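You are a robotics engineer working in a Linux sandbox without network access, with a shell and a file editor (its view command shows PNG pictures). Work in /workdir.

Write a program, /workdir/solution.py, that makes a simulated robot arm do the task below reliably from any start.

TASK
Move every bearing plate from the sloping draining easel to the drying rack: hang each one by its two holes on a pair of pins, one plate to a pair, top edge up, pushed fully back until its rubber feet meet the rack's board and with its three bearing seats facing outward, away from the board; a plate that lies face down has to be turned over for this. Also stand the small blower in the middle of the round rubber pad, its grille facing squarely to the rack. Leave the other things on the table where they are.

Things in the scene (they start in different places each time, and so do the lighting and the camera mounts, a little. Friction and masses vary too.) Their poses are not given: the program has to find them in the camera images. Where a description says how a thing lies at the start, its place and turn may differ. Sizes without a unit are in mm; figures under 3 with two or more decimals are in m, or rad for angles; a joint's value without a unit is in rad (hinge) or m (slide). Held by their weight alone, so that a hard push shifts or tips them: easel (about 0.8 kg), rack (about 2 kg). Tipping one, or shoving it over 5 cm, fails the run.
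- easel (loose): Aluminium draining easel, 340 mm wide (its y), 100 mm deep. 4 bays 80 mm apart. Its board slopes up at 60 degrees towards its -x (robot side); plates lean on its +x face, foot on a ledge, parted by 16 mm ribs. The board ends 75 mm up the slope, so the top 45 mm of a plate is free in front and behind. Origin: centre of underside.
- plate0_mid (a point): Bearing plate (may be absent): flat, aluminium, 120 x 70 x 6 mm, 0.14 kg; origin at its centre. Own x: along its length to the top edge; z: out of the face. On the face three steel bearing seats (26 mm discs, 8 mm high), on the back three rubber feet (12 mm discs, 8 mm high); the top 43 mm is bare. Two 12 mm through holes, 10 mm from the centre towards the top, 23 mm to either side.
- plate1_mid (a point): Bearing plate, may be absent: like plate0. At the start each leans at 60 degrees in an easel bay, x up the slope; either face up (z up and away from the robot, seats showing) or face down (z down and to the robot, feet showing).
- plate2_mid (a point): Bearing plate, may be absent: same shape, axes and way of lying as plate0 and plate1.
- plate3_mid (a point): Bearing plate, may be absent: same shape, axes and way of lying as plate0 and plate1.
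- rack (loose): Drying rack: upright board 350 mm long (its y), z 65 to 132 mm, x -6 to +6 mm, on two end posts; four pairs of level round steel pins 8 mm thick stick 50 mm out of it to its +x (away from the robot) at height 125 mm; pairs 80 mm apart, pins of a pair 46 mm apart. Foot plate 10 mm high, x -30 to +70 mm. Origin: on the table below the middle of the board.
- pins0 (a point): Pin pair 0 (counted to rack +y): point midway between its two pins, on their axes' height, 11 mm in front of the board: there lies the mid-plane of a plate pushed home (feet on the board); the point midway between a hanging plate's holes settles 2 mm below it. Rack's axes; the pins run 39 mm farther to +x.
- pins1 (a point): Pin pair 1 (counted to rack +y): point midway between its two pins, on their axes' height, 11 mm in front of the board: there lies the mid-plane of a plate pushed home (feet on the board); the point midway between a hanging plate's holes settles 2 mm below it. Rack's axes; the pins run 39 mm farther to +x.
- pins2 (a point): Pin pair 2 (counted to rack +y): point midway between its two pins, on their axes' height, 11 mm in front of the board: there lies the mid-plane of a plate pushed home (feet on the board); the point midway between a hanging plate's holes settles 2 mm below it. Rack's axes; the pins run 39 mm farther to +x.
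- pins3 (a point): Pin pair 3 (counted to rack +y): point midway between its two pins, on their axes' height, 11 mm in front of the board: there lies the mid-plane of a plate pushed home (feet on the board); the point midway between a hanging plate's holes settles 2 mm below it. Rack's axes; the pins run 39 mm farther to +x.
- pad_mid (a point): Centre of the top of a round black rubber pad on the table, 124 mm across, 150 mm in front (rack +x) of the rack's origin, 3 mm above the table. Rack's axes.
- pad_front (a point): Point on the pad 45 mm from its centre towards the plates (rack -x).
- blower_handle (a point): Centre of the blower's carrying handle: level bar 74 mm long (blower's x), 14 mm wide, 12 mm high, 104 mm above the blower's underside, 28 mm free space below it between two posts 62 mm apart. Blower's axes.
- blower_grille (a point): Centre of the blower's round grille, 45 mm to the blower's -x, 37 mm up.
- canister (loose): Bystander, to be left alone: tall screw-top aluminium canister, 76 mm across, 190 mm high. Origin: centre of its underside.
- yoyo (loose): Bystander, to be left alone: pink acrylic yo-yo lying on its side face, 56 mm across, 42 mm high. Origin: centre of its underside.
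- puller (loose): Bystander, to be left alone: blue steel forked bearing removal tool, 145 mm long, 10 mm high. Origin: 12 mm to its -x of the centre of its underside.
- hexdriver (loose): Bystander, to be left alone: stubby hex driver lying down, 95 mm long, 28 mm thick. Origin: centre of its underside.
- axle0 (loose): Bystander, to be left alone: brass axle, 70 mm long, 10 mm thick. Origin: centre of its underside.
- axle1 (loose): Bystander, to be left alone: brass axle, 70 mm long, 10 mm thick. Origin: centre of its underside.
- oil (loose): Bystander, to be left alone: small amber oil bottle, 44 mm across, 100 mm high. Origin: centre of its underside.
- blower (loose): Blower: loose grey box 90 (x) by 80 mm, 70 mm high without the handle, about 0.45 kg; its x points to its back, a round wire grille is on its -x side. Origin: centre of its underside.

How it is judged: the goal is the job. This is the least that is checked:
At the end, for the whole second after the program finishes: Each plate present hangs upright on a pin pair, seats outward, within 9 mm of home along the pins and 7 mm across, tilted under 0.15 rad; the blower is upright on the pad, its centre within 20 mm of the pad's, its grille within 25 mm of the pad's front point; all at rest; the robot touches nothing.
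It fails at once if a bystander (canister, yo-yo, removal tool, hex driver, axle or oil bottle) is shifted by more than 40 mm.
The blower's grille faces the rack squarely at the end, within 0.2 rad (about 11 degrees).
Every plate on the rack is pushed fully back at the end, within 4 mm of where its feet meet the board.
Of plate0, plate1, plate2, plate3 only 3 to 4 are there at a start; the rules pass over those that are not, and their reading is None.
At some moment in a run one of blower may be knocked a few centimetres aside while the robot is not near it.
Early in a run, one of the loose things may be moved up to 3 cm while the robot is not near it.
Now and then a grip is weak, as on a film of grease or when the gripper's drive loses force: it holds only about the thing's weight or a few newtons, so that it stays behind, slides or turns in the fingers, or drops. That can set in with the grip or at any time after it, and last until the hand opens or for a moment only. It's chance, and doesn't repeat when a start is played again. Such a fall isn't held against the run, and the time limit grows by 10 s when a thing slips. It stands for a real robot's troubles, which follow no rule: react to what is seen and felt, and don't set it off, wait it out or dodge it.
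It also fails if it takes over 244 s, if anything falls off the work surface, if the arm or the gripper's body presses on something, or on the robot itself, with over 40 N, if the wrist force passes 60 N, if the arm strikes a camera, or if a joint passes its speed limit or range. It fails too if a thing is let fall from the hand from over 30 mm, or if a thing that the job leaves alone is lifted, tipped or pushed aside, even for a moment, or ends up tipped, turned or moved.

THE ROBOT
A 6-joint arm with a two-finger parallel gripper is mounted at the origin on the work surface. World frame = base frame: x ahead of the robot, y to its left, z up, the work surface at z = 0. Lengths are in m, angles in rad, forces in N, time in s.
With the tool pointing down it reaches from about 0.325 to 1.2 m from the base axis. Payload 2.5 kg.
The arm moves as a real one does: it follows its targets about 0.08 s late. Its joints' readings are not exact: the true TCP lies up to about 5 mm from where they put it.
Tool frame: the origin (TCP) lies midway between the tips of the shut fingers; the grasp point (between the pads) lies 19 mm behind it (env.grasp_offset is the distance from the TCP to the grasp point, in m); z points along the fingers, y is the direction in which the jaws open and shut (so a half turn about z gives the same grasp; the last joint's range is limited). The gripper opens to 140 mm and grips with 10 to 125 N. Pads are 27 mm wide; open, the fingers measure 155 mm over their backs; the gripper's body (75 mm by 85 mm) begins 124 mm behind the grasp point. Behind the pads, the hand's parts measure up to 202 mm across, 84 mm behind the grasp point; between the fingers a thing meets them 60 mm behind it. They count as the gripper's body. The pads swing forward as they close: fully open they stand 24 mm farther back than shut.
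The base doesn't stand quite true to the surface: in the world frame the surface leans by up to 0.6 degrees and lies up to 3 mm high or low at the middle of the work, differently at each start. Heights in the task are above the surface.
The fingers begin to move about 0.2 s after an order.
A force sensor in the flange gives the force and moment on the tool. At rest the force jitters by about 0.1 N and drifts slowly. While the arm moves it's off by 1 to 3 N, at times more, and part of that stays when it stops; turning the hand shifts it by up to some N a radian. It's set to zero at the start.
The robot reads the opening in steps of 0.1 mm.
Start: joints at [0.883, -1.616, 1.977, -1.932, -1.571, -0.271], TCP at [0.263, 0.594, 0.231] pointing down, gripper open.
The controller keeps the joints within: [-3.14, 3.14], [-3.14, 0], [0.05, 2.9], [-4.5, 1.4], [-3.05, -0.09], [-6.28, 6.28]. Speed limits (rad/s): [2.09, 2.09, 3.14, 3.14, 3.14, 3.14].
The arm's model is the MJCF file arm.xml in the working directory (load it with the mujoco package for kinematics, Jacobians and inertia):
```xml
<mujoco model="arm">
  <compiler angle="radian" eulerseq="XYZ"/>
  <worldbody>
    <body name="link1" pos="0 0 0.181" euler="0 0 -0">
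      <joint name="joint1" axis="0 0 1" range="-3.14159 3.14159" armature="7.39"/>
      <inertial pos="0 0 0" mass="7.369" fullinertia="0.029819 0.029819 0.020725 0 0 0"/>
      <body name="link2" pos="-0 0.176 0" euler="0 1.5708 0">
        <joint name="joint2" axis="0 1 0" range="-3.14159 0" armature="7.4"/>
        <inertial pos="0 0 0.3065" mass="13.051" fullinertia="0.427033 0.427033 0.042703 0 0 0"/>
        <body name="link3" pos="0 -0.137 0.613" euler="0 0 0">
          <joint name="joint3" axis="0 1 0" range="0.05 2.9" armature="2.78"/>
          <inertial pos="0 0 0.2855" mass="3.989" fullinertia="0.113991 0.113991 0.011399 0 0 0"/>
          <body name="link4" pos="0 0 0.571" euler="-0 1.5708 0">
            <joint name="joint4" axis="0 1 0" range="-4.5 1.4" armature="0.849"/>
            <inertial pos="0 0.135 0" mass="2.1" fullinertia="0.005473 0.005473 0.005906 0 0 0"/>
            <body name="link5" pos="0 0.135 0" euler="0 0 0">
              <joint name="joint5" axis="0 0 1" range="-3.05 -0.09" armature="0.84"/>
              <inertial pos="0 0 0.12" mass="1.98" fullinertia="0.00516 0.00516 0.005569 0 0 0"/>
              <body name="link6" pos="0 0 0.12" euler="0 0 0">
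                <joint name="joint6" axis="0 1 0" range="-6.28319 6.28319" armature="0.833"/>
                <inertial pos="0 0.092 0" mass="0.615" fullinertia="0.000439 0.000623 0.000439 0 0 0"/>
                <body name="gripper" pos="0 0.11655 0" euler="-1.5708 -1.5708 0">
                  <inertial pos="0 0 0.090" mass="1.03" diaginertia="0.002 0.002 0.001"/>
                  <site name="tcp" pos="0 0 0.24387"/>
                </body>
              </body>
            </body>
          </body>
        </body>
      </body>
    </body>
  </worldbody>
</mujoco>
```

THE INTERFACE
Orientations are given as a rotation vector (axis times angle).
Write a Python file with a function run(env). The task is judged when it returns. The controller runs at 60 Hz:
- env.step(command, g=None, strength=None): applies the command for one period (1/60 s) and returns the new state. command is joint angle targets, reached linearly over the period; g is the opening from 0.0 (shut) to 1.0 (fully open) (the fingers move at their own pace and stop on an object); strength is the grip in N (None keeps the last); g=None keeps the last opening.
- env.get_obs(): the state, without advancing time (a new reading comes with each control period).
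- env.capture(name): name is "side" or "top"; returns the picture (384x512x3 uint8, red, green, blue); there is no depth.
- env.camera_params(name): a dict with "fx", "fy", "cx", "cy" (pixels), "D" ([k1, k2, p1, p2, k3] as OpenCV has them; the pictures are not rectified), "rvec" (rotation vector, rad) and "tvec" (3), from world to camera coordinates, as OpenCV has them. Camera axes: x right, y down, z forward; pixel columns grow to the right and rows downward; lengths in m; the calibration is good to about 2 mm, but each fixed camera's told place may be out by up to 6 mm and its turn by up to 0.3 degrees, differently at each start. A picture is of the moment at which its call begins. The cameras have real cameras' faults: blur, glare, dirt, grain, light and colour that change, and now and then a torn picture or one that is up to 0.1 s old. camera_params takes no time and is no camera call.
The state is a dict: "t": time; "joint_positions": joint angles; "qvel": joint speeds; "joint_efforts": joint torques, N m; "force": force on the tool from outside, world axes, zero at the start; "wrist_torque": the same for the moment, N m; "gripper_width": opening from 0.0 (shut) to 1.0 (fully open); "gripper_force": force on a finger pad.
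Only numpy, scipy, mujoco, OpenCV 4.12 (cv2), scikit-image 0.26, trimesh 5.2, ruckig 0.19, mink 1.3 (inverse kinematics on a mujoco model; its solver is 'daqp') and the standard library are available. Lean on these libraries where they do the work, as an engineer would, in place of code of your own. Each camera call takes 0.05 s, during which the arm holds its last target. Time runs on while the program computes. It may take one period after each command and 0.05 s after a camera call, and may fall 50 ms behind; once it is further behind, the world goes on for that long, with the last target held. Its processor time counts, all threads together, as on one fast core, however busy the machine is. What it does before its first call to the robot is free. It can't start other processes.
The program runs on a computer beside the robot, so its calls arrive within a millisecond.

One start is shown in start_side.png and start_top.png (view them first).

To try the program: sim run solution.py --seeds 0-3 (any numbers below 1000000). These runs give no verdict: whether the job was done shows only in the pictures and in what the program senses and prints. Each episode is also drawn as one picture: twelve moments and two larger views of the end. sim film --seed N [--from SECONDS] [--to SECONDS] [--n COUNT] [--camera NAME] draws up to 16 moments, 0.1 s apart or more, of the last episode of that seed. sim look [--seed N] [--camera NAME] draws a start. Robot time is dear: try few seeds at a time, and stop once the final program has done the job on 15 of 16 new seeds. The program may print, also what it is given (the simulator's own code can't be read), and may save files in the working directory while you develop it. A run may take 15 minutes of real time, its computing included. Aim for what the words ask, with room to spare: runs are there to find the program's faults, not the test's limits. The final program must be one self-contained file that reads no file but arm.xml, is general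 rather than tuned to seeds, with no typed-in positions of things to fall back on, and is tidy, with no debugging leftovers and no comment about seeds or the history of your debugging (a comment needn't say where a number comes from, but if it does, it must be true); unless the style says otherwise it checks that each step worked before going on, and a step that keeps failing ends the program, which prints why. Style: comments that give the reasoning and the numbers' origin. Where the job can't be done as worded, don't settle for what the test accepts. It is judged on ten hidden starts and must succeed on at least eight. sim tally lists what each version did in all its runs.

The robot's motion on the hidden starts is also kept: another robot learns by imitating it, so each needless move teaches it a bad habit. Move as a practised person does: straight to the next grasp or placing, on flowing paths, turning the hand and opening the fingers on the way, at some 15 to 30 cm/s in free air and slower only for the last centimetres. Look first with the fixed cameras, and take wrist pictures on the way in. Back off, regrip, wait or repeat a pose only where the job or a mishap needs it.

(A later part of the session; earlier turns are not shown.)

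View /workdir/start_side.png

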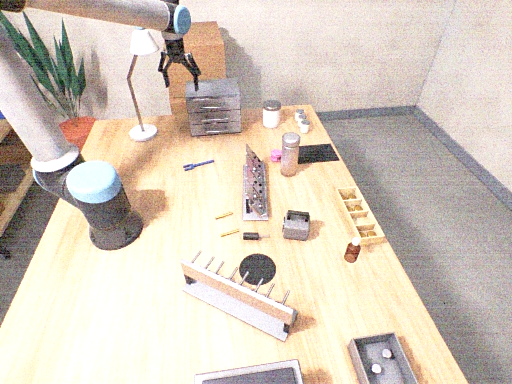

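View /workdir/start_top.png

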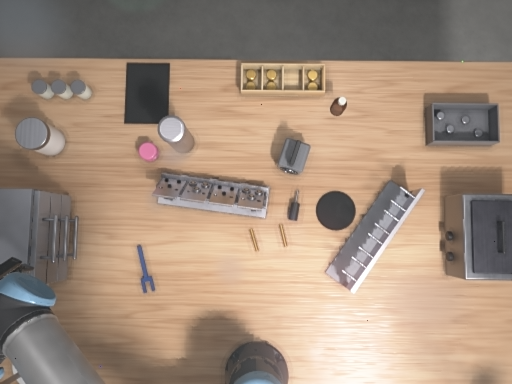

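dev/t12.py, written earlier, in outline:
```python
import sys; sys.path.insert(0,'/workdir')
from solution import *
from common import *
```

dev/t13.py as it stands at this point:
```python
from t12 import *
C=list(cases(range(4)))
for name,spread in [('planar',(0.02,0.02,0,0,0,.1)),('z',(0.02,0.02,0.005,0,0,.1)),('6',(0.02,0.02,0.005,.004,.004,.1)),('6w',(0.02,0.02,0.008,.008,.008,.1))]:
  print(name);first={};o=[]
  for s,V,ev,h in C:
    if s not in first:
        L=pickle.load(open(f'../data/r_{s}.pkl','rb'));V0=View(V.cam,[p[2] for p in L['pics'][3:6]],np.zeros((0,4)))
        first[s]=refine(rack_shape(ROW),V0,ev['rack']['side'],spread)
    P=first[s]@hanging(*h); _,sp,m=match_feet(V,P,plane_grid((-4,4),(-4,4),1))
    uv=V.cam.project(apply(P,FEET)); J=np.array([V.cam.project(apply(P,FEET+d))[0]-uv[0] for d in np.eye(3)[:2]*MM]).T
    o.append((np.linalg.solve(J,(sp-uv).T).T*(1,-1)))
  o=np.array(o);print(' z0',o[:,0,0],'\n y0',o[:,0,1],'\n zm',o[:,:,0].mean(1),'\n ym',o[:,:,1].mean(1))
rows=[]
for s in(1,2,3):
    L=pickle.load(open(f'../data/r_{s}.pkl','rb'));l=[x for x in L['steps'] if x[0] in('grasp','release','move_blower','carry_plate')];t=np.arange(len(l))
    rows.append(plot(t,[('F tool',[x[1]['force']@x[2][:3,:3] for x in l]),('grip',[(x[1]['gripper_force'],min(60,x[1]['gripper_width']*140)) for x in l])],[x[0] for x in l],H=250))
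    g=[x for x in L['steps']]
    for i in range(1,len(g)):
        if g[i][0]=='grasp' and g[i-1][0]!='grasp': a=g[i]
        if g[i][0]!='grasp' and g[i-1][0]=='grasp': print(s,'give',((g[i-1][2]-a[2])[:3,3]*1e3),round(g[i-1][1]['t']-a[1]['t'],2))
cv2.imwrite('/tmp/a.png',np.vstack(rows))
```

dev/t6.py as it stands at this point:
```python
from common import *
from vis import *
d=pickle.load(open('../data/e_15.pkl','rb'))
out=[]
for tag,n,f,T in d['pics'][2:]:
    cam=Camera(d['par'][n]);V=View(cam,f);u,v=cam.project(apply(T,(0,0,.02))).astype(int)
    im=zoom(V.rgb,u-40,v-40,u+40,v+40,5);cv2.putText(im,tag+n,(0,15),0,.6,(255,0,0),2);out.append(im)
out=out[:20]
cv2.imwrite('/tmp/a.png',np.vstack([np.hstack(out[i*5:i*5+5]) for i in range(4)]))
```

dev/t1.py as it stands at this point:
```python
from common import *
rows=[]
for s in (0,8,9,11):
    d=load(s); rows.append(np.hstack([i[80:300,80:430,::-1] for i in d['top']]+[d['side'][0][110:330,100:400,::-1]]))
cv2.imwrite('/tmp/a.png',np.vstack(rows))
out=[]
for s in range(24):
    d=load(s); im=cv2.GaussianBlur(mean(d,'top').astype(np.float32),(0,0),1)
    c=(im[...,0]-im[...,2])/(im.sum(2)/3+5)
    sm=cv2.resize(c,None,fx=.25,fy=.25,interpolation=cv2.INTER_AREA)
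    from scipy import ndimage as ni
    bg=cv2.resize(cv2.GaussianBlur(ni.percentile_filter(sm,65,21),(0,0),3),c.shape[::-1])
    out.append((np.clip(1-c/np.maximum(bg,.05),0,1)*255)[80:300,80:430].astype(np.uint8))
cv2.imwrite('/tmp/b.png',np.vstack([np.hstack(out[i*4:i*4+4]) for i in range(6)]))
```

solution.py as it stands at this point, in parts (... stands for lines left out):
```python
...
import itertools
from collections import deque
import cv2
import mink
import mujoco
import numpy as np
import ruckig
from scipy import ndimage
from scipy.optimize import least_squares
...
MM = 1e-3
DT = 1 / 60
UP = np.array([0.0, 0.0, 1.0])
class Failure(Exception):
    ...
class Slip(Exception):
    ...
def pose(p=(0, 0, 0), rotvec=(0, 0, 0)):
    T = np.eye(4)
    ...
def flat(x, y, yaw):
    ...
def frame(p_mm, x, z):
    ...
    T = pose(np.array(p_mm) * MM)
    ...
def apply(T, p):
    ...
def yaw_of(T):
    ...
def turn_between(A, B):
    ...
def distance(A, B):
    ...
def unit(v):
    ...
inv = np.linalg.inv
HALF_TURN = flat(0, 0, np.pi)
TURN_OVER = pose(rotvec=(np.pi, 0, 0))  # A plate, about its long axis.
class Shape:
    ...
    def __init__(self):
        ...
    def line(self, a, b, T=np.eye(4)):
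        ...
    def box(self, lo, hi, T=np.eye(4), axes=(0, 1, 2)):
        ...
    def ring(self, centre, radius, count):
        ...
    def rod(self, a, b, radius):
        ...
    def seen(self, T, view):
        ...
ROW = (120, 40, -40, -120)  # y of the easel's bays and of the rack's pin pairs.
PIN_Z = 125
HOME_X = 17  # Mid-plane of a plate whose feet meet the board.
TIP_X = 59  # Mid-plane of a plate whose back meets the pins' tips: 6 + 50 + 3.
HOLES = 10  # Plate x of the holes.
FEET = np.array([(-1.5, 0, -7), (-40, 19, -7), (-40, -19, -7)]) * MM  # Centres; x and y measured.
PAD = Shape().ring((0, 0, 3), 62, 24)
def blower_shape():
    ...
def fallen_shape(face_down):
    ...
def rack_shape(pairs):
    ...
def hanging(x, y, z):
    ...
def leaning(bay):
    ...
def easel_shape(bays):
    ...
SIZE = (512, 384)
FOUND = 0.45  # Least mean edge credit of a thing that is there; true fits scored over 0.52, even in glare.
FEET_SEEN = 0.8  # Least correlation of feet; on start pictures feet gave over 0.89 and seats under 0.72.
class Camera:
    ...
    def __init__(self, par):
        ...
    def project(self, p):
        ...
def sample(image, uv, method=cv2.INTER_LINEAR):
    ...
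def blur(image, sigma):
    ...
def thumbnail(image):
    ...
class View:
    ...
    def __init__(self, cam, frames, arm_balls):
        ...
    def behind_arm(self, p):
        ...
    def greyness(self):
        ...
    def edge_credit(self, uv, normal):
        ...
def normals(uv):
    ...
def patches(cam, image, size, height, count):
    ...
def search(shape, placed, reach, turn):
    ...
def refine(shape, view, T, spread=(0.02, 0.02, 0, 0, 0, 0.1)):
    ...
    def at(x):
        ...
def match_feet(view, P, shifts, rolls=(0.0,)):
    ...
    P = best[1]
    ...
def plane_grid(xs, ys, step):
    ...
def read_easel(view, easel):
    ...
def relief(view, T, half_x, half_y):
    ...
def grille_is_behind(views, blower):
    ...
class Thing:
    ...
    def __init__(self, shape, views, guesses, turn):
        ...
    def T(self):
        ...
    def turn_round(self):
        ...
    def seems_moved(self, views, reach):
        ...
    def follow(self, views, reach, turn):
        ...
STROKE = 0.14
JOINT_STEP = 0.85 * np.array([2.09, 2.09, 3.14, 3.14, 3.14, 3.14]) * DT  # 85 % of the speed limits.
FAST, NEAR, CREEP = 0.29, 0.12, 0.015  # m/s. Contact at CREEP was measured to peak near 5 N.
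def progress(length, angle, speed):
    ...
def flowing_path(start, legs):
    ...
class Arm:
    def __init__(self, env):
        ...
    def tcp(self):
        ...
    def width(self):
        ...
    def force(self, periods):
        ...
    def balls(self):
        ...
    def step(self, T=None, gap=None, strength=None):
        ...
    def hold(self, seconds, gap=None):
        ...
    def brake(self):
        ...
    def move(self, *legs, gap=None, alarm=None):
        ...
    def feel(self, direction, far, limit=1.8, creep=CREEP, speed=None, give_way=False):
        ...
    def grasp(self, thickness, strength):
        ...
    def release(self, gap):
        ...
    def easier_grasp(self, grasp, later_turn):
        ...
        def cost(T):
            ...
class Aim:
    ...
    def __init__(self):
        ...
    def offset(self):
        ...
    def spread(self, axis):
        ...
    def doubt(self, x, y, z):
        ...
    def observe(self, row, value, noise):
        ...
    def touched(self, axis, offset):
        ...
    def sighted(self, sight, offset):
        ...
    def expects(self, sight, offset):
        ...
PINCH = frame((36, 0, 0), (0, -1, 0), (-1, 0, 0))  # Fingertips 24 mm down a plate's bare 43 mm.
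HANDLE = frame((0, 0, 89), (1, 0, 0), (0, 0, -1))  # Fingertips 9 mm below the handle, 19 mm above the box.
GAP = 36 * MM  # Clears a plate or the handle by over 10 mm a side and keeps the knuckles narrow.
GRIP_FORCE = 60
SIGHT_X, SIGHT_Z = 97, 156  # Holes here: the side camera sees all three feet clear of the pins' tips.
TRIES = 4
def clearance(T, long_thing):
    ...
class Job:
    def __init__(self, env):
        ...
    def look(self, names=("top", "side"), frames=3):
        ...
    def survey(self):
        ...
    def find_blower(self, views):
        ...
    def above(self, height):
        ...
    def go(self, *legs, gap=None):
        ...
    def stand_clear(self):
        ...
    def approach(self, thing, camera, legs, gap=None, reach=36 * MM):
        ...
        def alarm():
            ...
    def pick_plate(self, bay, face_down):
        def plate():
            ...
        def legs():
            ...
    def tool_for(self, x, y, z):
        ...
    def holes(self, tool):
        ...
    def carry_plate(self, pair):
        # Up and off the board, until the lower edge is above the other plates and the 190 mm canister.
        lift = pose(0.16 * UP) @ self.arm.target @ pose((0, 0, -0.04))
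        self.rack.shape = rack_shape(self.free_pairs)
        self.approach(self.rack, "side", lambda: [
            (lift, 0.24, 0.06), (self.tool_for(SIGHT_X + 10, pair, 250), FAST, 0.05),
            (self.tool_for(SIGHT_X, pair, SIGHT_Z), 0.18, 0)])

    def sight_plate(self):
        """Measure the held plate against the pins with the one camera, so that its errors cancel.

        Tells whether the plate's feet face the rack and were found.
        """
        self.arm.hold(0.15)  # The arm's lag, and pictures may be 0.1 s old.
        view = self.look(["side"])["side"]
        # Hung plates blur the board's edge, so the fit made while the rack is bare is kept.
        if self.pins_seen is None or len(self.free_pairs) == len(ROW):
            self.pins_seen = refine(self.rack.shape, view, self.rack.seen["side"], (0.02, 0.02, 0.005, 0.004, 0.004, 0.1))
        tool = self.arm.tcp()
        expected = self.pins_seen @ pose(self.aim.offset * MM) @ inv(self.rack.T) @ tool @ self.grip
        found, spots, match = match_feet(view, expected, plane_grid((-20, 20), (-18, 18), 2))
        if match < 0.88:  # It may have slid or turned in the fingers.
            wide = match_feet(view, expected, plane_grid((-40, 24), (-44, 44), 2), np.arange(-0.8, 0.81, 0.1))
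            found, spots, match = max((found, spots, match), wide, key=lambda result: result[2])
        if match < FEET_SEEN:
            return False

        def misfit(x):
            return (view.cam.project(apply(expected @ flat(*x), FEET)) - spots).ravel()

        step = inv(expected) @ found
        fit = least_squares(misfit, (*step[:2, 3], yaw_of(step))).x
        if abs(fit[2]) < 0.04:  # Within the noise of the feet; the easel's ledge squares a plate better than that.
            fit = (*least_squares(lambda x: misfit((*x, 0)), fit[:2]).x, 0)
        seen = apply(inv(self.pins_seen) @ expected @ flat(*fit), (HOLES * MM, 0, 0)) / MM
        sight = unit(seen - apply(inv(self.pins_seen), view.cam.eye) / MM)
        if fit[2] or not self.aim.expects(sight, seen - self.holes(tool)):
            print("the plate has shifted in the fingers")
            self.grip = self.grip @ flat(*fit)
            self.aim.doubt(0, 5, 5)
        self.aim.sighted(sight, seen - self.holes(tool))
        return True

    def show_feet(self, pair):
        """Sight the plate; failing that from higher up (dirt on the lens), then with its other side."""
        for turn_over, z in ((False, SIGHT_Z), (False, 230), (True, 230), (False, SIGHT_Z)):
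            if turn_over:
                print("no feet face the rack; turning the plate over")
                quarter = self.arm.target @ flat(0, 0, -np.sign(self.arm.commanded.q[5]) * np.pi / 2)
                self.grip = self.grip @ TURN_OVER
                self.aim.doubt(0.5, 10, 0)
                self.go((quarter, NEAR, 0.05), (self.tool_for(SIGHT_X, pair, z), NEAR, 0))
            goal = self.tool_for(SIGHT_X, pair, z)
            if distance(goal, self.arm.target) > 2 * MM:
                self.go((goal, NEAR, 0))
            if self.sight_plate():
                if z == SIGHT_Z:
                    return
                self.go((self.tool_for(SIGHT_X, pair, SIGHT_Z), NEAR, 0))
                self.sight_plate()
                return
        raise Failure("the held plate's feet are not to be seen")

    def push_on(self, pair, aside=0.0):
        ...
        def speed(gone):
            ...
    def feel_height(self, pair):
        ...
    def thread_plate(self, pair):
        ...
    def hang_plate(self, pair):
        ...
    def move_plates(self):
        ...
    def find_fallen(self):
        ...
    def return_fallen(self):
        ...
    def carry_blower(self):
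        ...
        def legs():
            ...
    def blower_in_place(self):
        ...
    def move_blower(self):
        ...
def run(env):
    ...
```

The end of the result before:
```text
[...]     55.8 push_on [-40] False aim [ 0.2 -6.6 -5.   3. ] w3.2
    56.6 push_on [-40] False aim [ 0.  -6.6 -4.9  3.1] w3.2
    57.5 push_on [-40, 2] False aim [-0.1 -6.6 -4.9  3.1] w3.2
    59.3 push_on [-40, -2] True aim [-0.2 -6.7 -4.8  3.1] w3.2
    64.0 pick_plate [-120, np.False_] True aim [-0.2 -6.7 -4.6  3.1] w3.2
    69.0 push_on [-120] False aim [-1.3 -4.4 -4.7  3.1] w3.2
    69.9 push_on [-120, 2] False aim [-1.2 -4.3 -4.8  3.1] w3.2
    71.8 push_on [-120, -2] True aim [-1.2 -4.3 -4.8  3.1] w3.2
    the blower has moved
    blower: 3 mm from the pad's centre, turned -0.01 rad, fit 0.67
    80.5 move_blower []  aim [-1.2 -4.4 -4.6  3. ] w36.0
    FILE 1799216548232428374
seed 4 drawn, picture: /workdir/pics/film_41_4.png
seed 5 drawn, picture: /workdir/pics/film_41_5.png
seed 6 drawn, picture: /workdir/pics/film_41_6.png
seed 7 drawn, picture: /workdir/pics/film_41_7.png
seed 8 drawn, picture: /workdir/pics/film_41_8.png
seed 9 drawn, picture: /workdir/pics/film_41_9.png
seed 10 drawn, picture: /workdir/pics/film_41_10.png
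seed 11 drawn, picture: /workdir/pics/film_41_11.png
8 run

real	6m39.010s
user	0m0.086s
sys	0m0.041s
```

```bash
cd /workdir/dev; cat > t15.py <<'E'
from t12 import *
import os;os.chdir('/workdir')
m=mujoco.MjModel.from_xml_path('arm.xml');c=mink.Configuration(m)
def fk(q): c.update(q); return c.get_transform_frame_to_world('tcp','site').as_matrix()
rows=[];out=[]
for s,a,b in((11,6,28),(4,7,20),(5,19,34)):
    L=pickle.load(open(f'data/r_{s}.pkl','rb'));R=L['ev'][-1]['R'];l=[x for x in L['steps'] if a<x[1]['t']<b];t=[x[1]['t'] for x in l]
    rows.append(plot(t,[('F',[x[1]['force']@R[:3,:3] for x in l]),('grip',[(x[1]['gripper_force']) for x in l])],[x[0] for x in l],H=250))
    for e in L['ev']:
        if e['name']=='sight_plate':
            V=View(Camera(L['par']['side']),[p[2] for p in L['pics'][e['npic']-3:e['npic']]],np.zeros((0,4)))
            u,v=V.cam.project(apply(e['tcp'],(0,0,.04))).astype(int)
            im=cv2.resize((V.lum[v-25:v+25,u-25:u+25]*120).clip(0,255).astype(np.uint8),None,fx=6,fy=6,interpolation=cv2.INTER_CUBIC);cv2.putText(im,f'{s} {e["t"]:.0f}',(0,20),0,.7,255,2);out.append(im)
            rk=refine(rack_shape(e['free']),V,e['rack']['side'],(.02,.02,0,0,0,.1)); d=inv(e['rack']['side'])@rk; print(s,round(e['t']),d[:2,3]*1e3,round(np.degrees(yaw_of(d)),2),e['aim'])
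out+=[out[0]*0]*(-len(out)%6)
cv2.imwrite('/tmp/a.png',np.vstack(rows));cv2.imwrite('/tmp/b.png',np.vstack([np.hstack(out[i:i+6]) for i in range(0,len(out),6)]))
E
python t15.py
```

View /tmp/a.png

View /tmp/b.png

```text
11 7 [0.1 0.2] 0.03 [-0.3  2.5  0.4  0. ]
11 15 [-0.6 -0.1] 0.44 [-0.1  3.8 -6.5  1.3]
11 24 [-1.6 -0.6] 0.93 [  0.8   4.8 -12.2   2.7]
11 35 [-1.6 -0.2] 0.92 [  3.7   1.  -10.8   3.4]
11 44 [-1.6 -0.2] 0.98 [ 2.2 -1.1 -5.   3. ]
11 54 [-1.7 -0.1] 0.91 [ 1.5 -6.2 -5.5  2.9]
11 68 [-1.9  0. ] 1.04 [-0.7 -4.2 -5.   3. ]
4 8 [-0.  0.] 0.01 [-2.2 -1.1 -1.7 -0. ]
4 16 [-0.6 -0.2] 0.43 [-1.7 -0.8 -5.4  1.6]
4 27 [-1.  -0.4] 0.6 [-0.9 -1.7 -5.3  1.8]
4 38 [-1.5  0.4] 0.68 [-0.  -0.  -5.6  2. ]
5 7 [-0.3  0. ] 0.01 [ 3.  -8.7  0.2  0. ]
5 20 [-0.7 -0.5] 0.13 [ 0.2  0.9  2.9 -0.4]
5 28 [-0.6 -0.7] 0.11 [ 1.6  2.1  0.2 -0.3]
5 40 [-0.7 -2. ] 0.23 [2.6 0.8 0.5 0. ]
5 48 [-0.9 -1.7] 0.25 [ 1.9  0.2  3.5 -0.2]
5 60 [-1.2 -1.5] 0.1 [ 0.9 -3.9  3.  -0.4]
```

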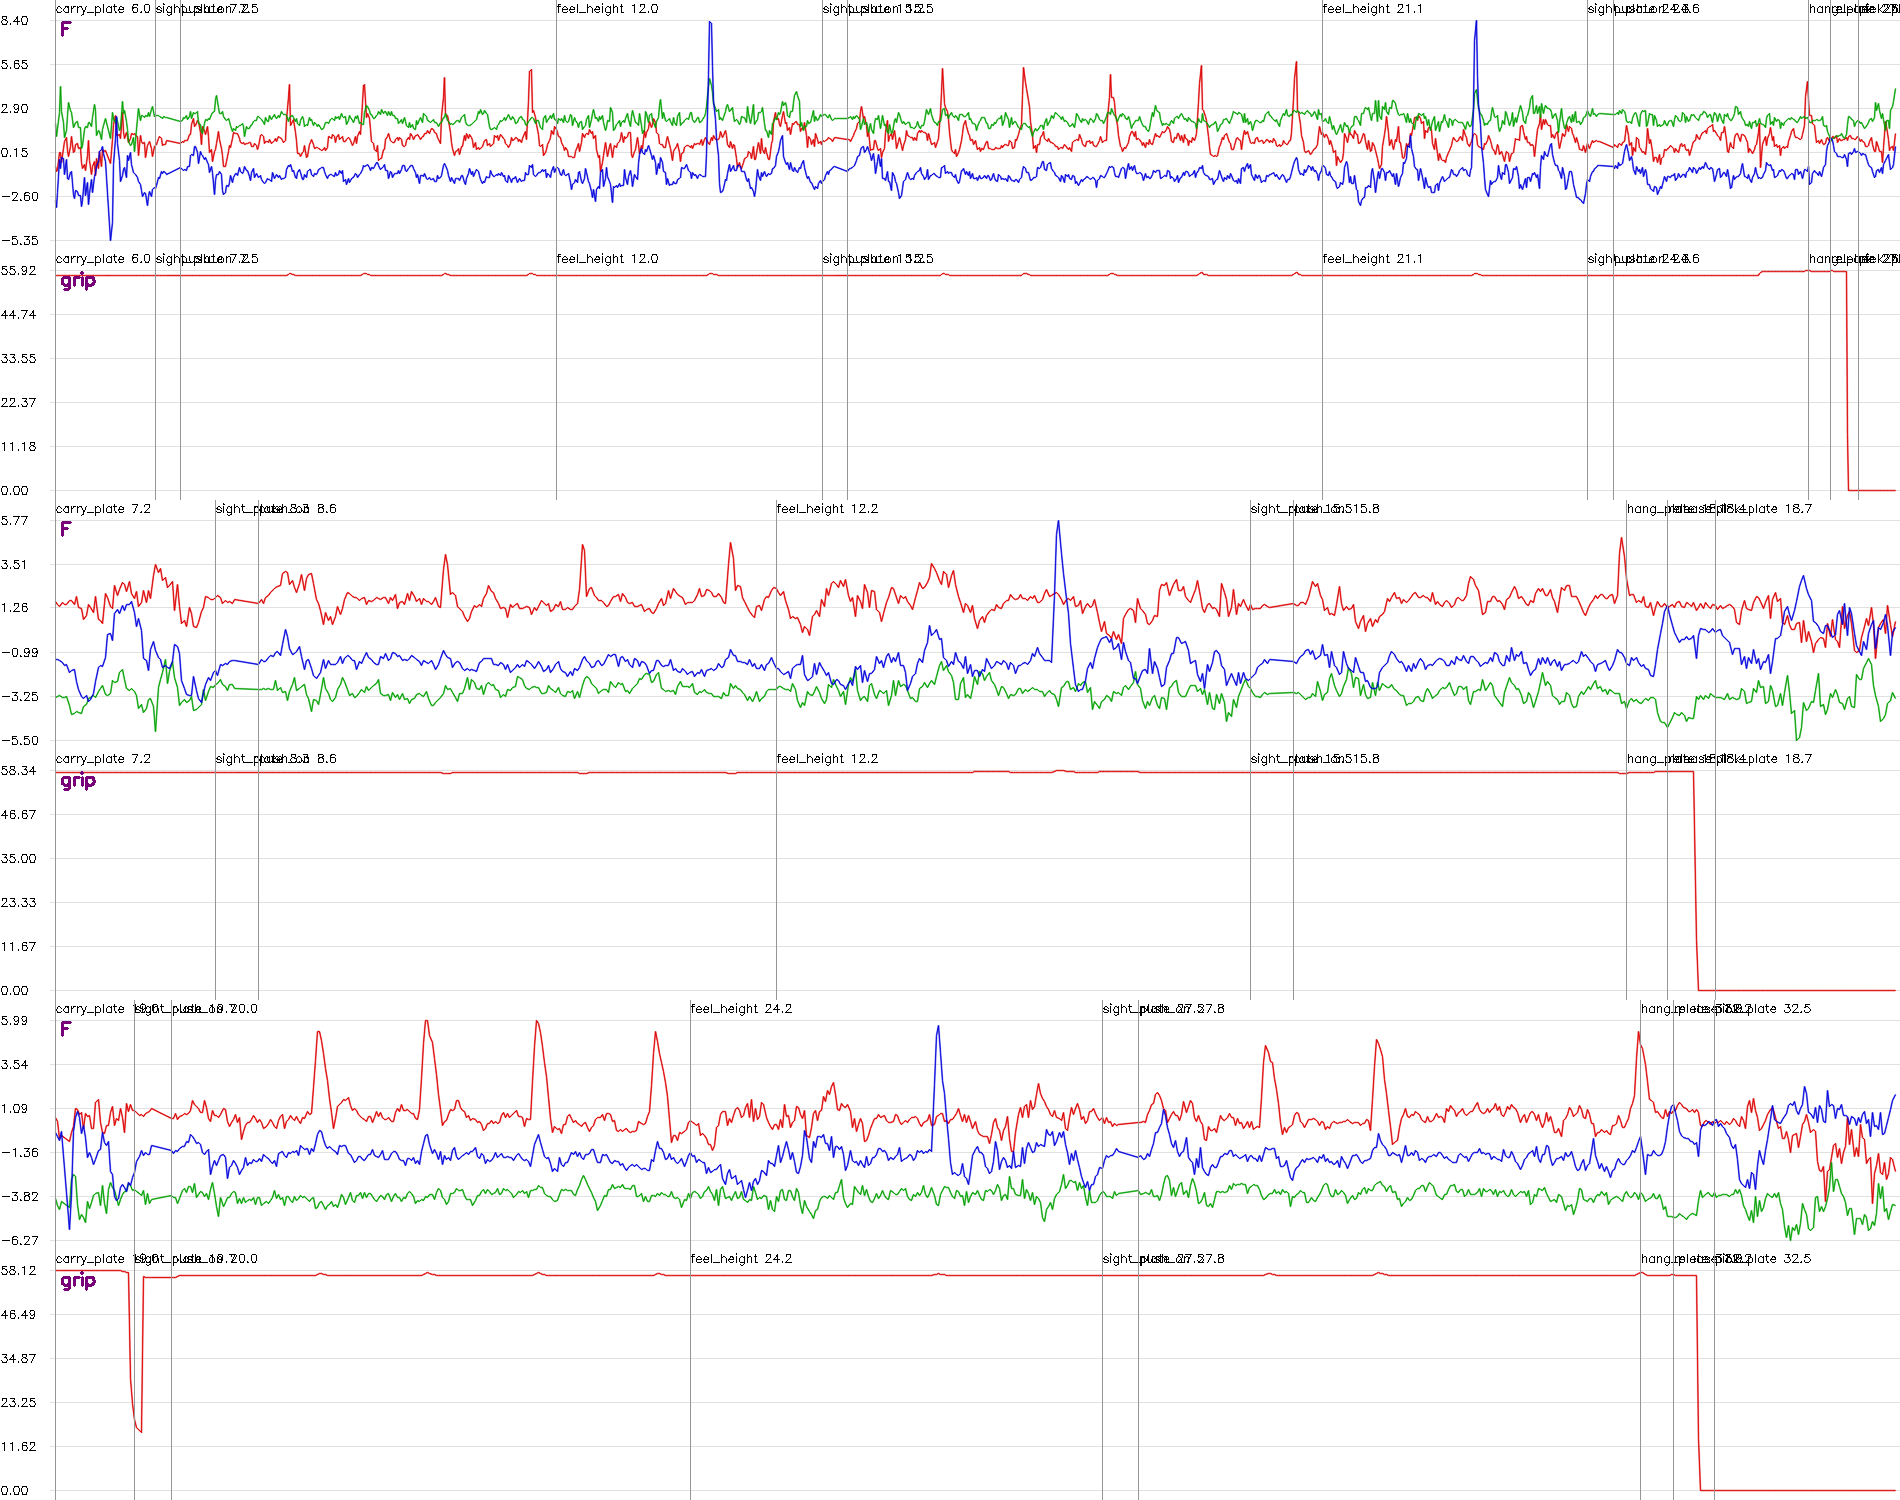

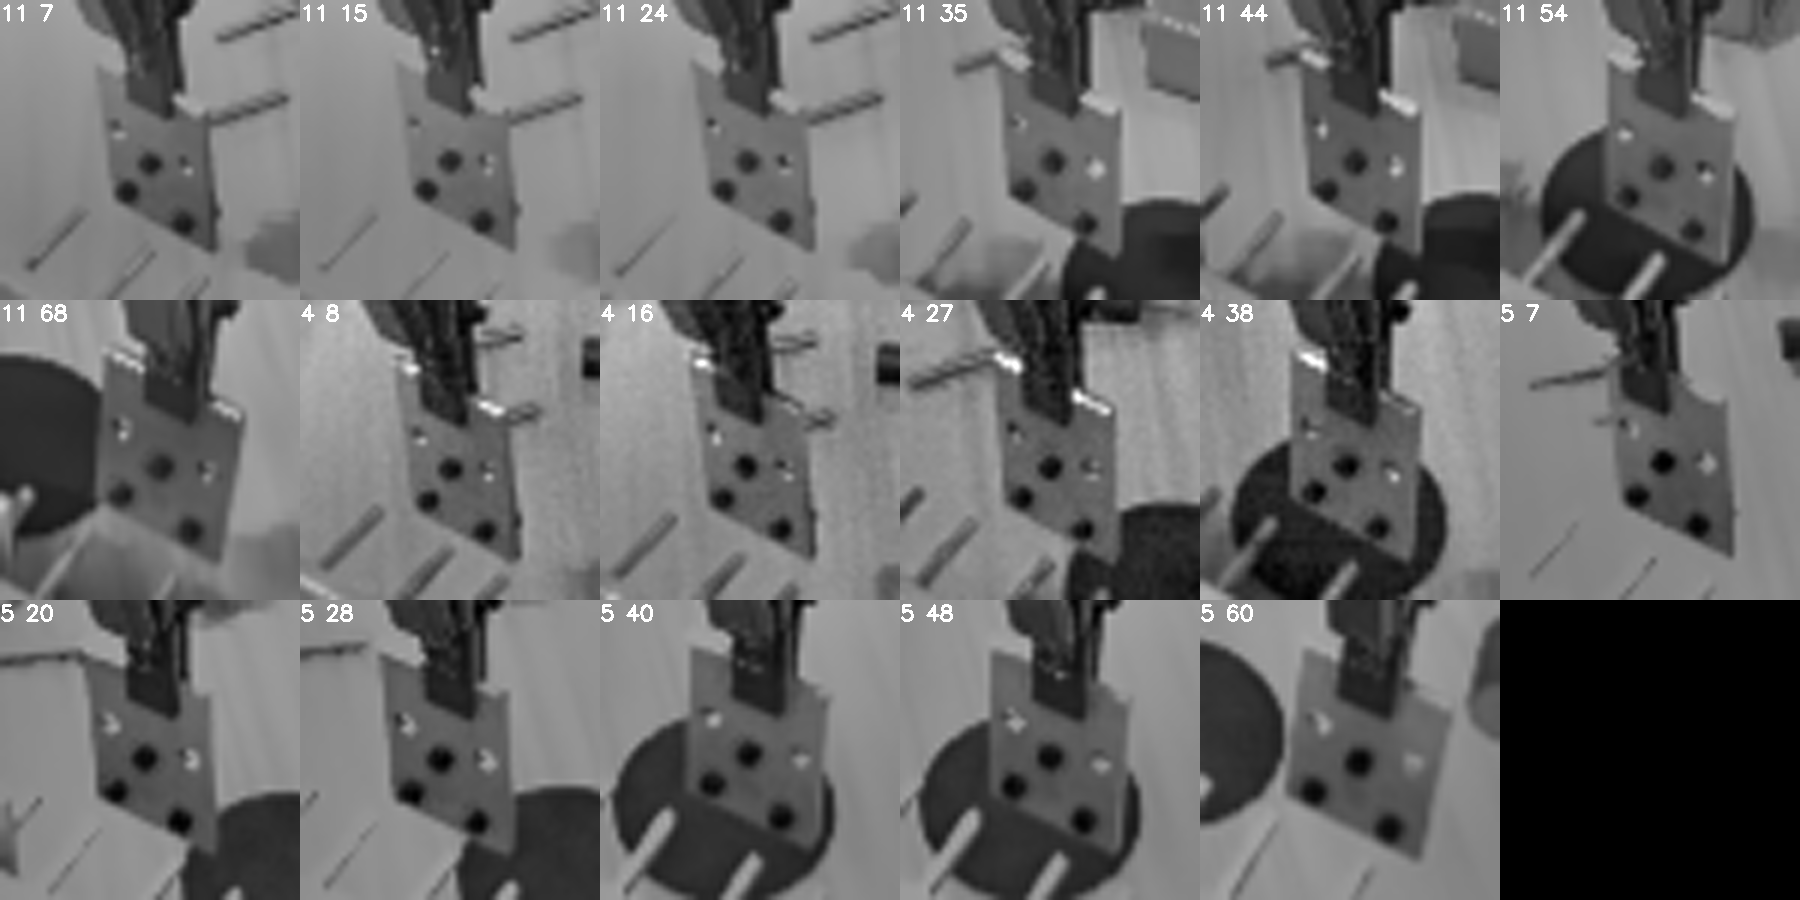

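```bash
cd /workdir/dev; cat > t16.py <<'E'
from t12 import *
import os;os.chdir('/workdir')
m=mujoco.MjModel.from_xml_path('arm.xml');c=mink.Configuration(m)
def fk(q): c.update(q); return c.get_transform_frame_to_world('tcp','site').as_matrix()
out=[]
for s in range(4,12):
    L=pickle.load(open(f'data/r_{s}.pkl','rb'));R=L['ev'][-1]['R'];S=L['steps']
    o=[]
    for i in range(1,len(S)):
        if S[i][0]=='hang_plate' and S[i-1][0]=='push_on': a=i
        if S[i][0]=='release' and S[i-1][0]=='hang_plate': o.append((fk(S[a][1]['joint_positions'])-fk(S[i-2][1]['joint_positions']))[2,3]*1e3)
    print(s,'setdown',np.array(o))
    e=[e for e in L['ev'] if e['name']=='sight_plate'][0]
    V=View(Camera(L['par']['side']),[p[2] for p in L['pics'][e['npic']-3:e['npic']]],np.zeros((0,4)))
    sh=rack_shape(ROW);rk=refine(sh,V,e['rack']['side'],(0.02, 0.02, 0.005, 0.004, 0.004, 0.1));print('   ',rk[:3,3]*1e3)
    u,v=V.cam.project(apply(rk,(0,.04,.09))).astype(int);k=7
    im=np.mean([p[2] for p in L['pics'][e['npic']-3:e['npic']]],0).astype(np.float32);im=cv2.remap(im,*V.cam.maps,1)
    im=zoom(im,u-68,v-38,u+68,v+32,k)
    for p in V.cam.project(apply(rk,sh.seen(rk,V)))[:,::2].reshape(-1,2): cv2.circle(im,tuple(((p-(u-68,v-38)+.5)*k).astype(int).tolist()),1,(0,0,255),-1)
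    out.append(im)
cv2.imwrite('/tmp/a.png',np.vstack([np.hstack(out[i:i+2]) for i in range(0,8,2)]))
E
python t16.py
```

View /tmp/a.png

```text
4 setdown [1.1 1.1 1.9]
    [ 429.1 -343.7   -3.2]
5 setdown [2.4 1.  2.1 1.9]
    [ 457.6 -363.6    2.2]
6 setdown [0.4 0.4 2.5]
    [ 508.8 -221.7    2.1]
7 setdown [1.6 1.4 2.1 2.6]
    [ 506.3 -261.8   -3. ]
8 setdown [1.  3.1 1.9 1.9]
    [ 470.3 -321.     1.6]
9 setdown [0.6 2.2 2.7 1.9]
    [ 430.6 -347.2   -2.1]
10 setdown [2.2 0.8 1.6 2.8]
    [ 397.7 -379.8    7.6]
11 setdown [1.  1.8 2.1 2.1]
    [ 421.5 -334.3   -6. ]
```

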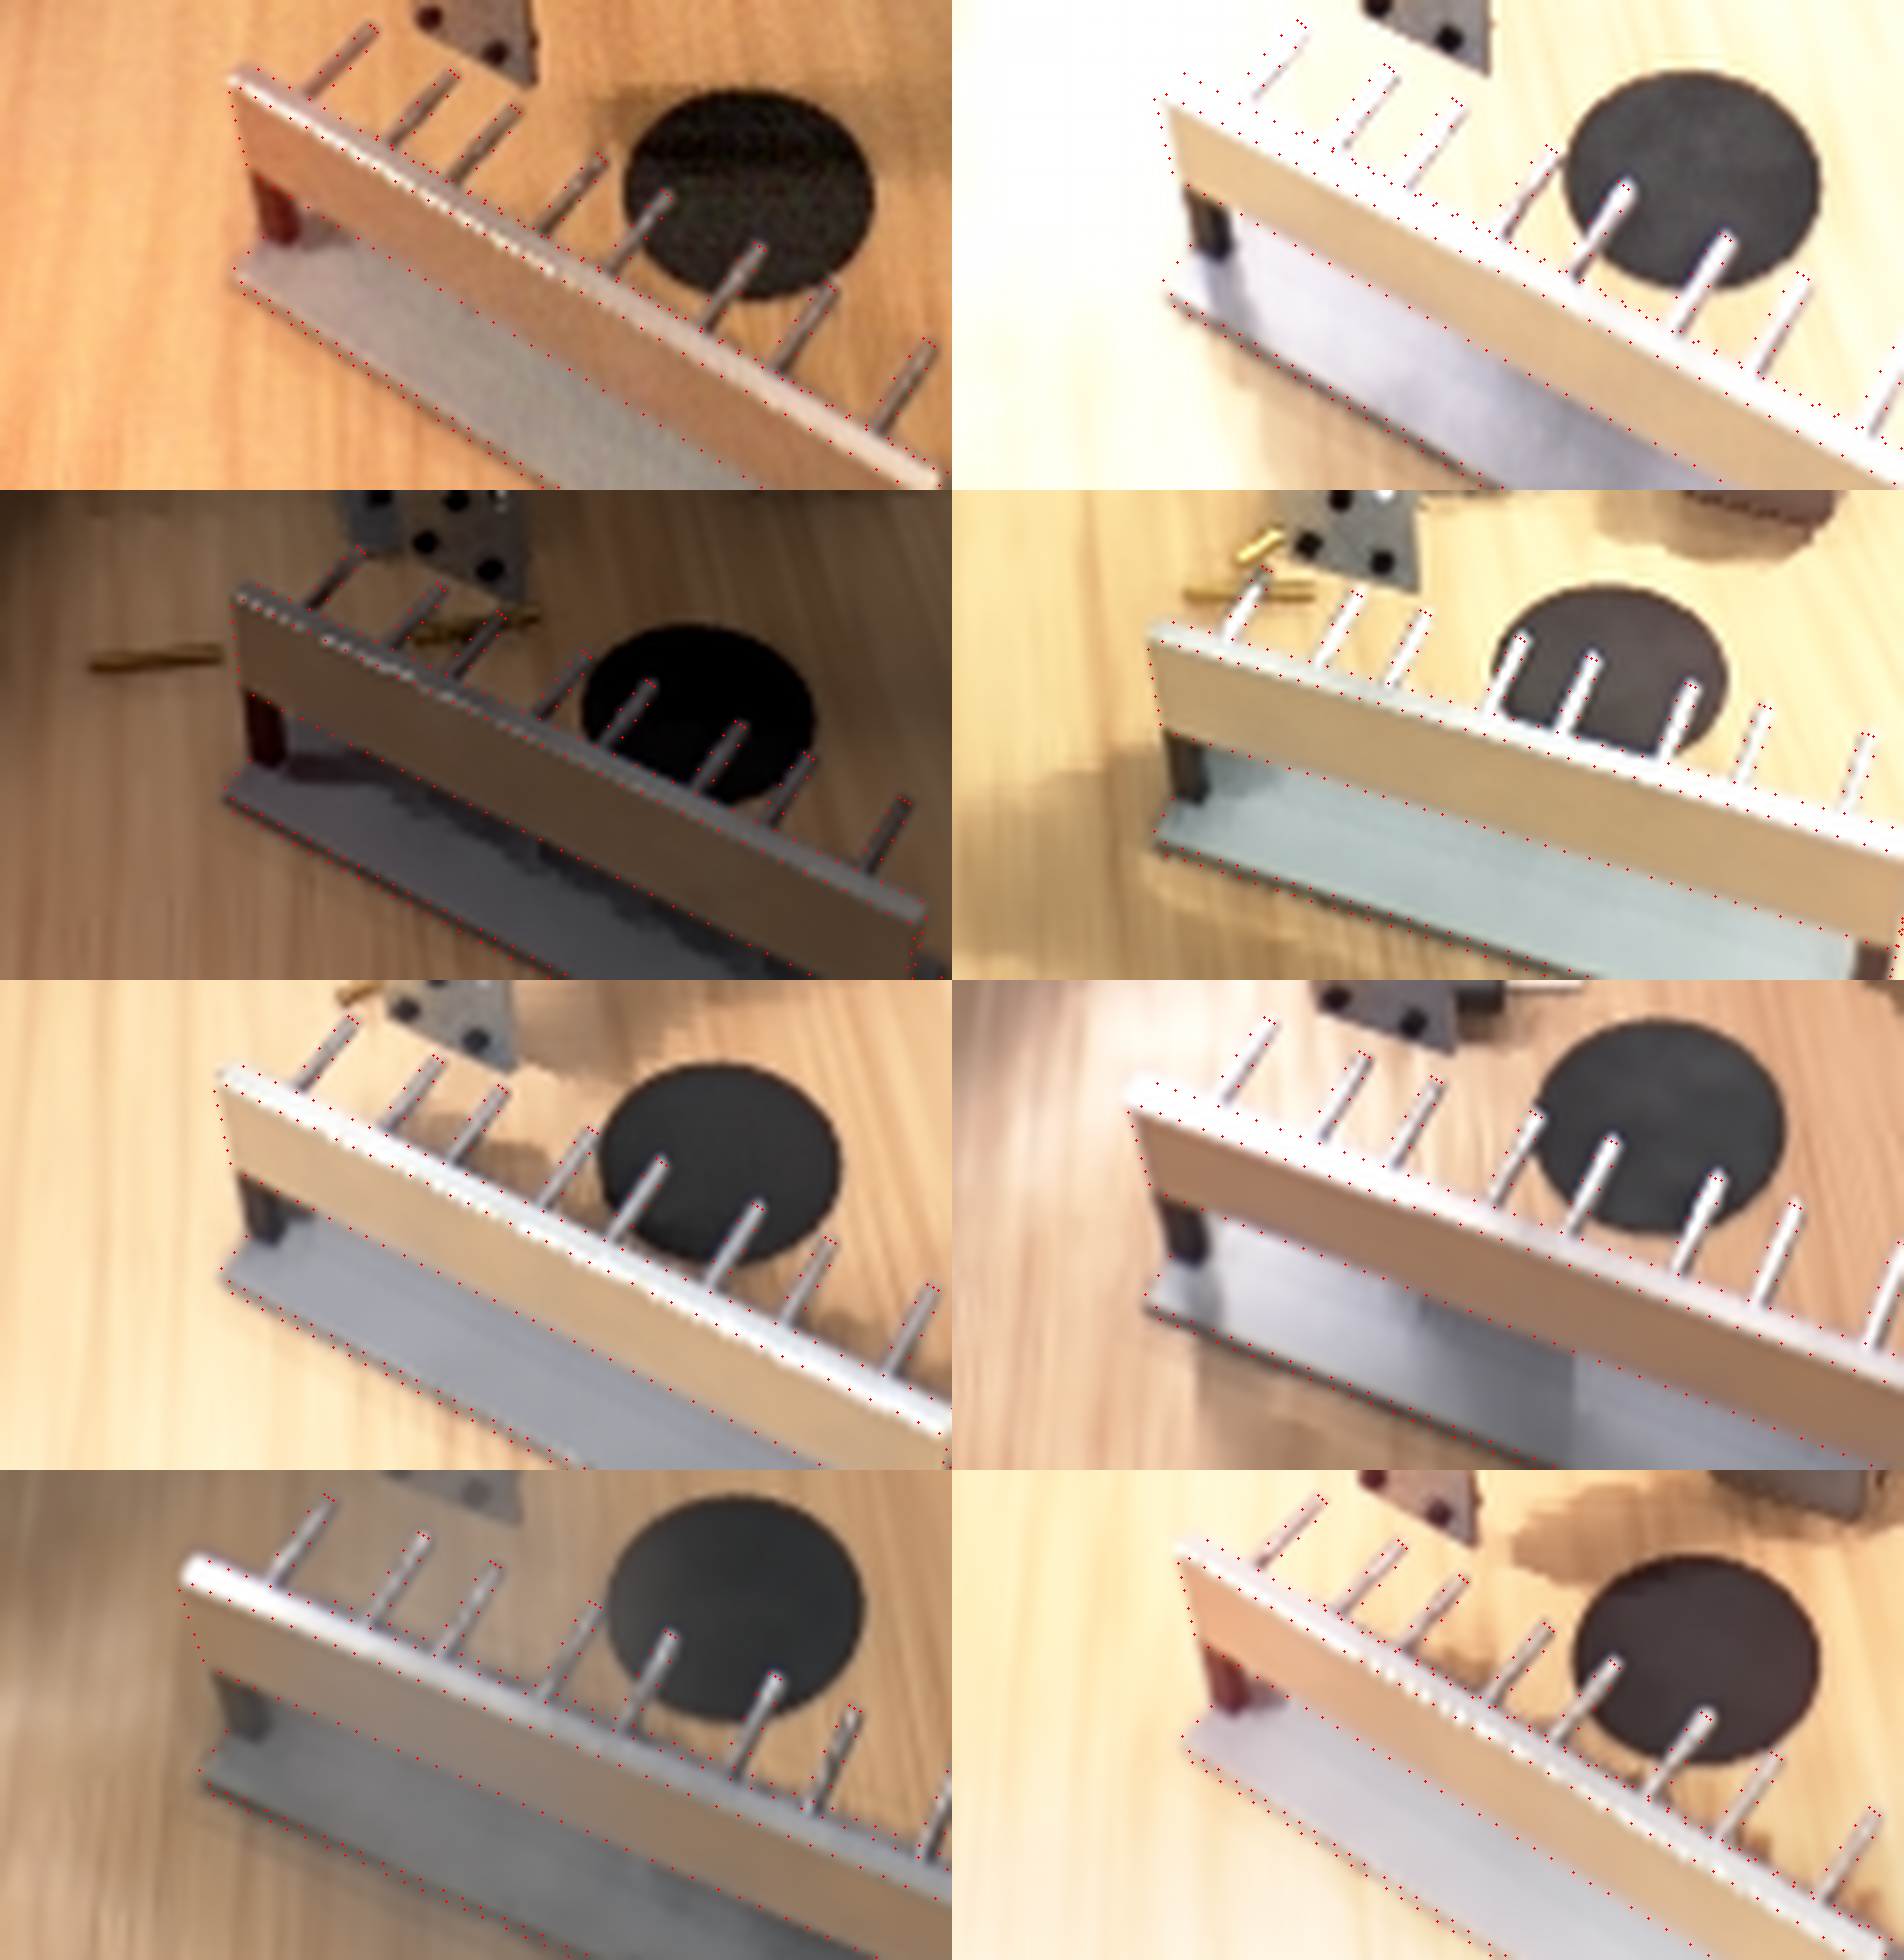

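```bash
cd /workdir/dev; cat > t17.py <<'E'
from t12 import *
import os;os.chdir('/workdir')
np.set_printoptions(precision=2)
m=mujoco.MjModel.from_xml_path('arm.xml');c=mink.Configuration(m)
def fk(q): c.update(q); return c.get_transform_frame_to_world('tcp','site').as_matrix()
def first_case(s):
    L=pickle.load(open(f'data/r_{s}.pkl','rb'));S=L['steps'];E=L['ev']
    e=[e for e in E if e['name']=='sight_plate'][0]
    V=View(Camera(L['par']['side']),[p[2] for p in L['pics'][e['npic']-3:e['npic']]],np.zeros((0,4)))
    H=lambda T:apply(inv(e['R'])@T@e['grip'],(.01,0,0))/MM
    ox=[x for x in E if x['name']=='push_on'][0]['aim'][0]
    tr=[x for x in E if x['name']=='truth']
    if tr: oz=tr[0]['off'][2]
    else:
        i=[i for i in range(1,len(S)) if S[i][0]=='release' and S[i-1][0]=='hang_plate'][0]
        oz=123.2-H(fk(S[i-2][1]['joint_positions']))[2]
    return V,e,H(e['tcp'])+(ox,e['aim'][1],oz)
CL={'top rear':((-6,132)),'top front':(6,132),'bottom':(-6,65),'foot hi':(-30,10),'foot lo':(-30,0)}
if __name__=='__main__':
  print(list(CL),'tips','| fit')
  A=[]
  for s in range(12):
    V,e,h=first_case(s);sh=rack_shape(ROW);rk=refine(sh,V,e['rack']['side'],(0.02, 0.02, 0.005, 0.004, 0.004, 0.1))
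    P=rk@hanging(*h);_,sp,mm=match_feet(V,P,plane_grid((-10,10),(-4,4),1))
    n=normals(V.cam.project(apply(rk,np.array([[(0,.1,.13),(0,.15,.13)]]))))[0]; n*=-np.sign(n[1])
    fb=(sp-V.cam.project(apply(P,FEET)))@n; b=fb.mean()
    o=[]
    for k,(x,z) in list(CL.items())+[('tips',(56,125))]:
        pts=np.array([[(x,y,z) for y in np.linspace(30,165,20)]] if k!='tips' else [[(x,y+d,z) for y in(143,97,63,17) for d in(-1.5,0,1.5)]])*MM
        uv=V.cam.project(apply(rk,pts))[0];of=np.arange(-1.6,1.61,.05)
        g=sample(V.grad,uv+of[:,None,None]*n).mean(1);cc=np.hypot(g[:,0]*n[0]+g[:,2]*n[1],g[:,1]*n[0]+g[:,3]*n[1])
        o.append((of[cc.argmax()]-b,cc.max()))
    o=np.array(o);print(s,o[:,0],o[:,1],'|',round(-b,2),fb-b);A.append(np.r_[o[:,0],-b])
  print(np.mean(A,0),np.std(A,0))
E
python t17.py
```

```text
['top rear', 'top front', 'bottom', 'foot hi', 'foot lo'] tips | fit
0 [-0.82  0.43  0.23 -0.02  1.58  0.48] [0.28 0.15 0.11 0.24 0.24 0.17] | 0.03 [ 0.09  0.   -0.1 ]
1 [-0.47  0.18 -0.07 -1.62 -0.22  0.83] [0.16 0.07 0.14 0.19 0.19 0.06] | -0.02 [-0.02  0.08 -0.06]
2 [-0.91  0.04 -0.01 -0.06  1.14 -0.41] [0.28 0.14 0.1  0.16 0.16 0.09] | -0.31 [ 0.08  0.11 -0.18]
3 [-0.52 -0.22  0.18 -0.12  1.38  0.58] [0.37 0.27 0.1  0.22 0.22 0.07] | -0.22 [-0.05  0.13 -0.08]
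4 [-1.38 -2.33 -0.08 -0.78  0.37 -0.38] [0.26 0.12 0.06 0.15 0.15 0.09] | -0.73 [ 0.12 -0.02 -0.1 ]
5 [-0.72  1.23  0.73  0.33  1.63  1.38] [0.17 0.03 0.09 0.16 0.16 0.03] | 0.13 [ 0.25 -0.03 -0.22]
6 [-0.96 -0.06 -0.31 -0.21  1.24  1.24] [0.22 0.13 0.16 0.17 0.18 0.07] | -0.36 [ 0.03  0.13 -0.16]
7 [-0.79 -0.34 -0.19 -0.34  1.16  1.11] [0.22 0.1  0.1  0.24 0.23 0.12] | -0.44 [-0.03  0.16 -0.13]
8 [-0.74 -0.09 -0.39 -1.84 -0.44 -0.44] [0.18 0.19 0.12 0.12 0.12 0.07] | -0.34 [ 0.11  0.01 -0.11]
9 [-0.75  0.65  0.25  0.15  1.5   1.  ] [0.3  0.06 0.13 0.21 0.2  0.07] | -0.05 [ 0.3 -0.1 -0.2]
10 [-0.25 -0.4  -0.2   0.35  1.4  -0.2 ] [0.28 0.25 0.08 0.08 0.07 0.06] | -0.2 [ 0.12 -0.07 -0.05]
11 [-1.54 -0.94 -0.59 -0.59  0.56 -0.69] [0.17 0.1  0.07 0.07 0.07 0.05] | -1.04 [-0.02 -0.05  0.07]
[-0.82 -0.15 -0.04 -0.4   0.94  0.38 -0.3 ] [0.34 0.84 0.33 0.68 0.68 0.72 0.32]
```

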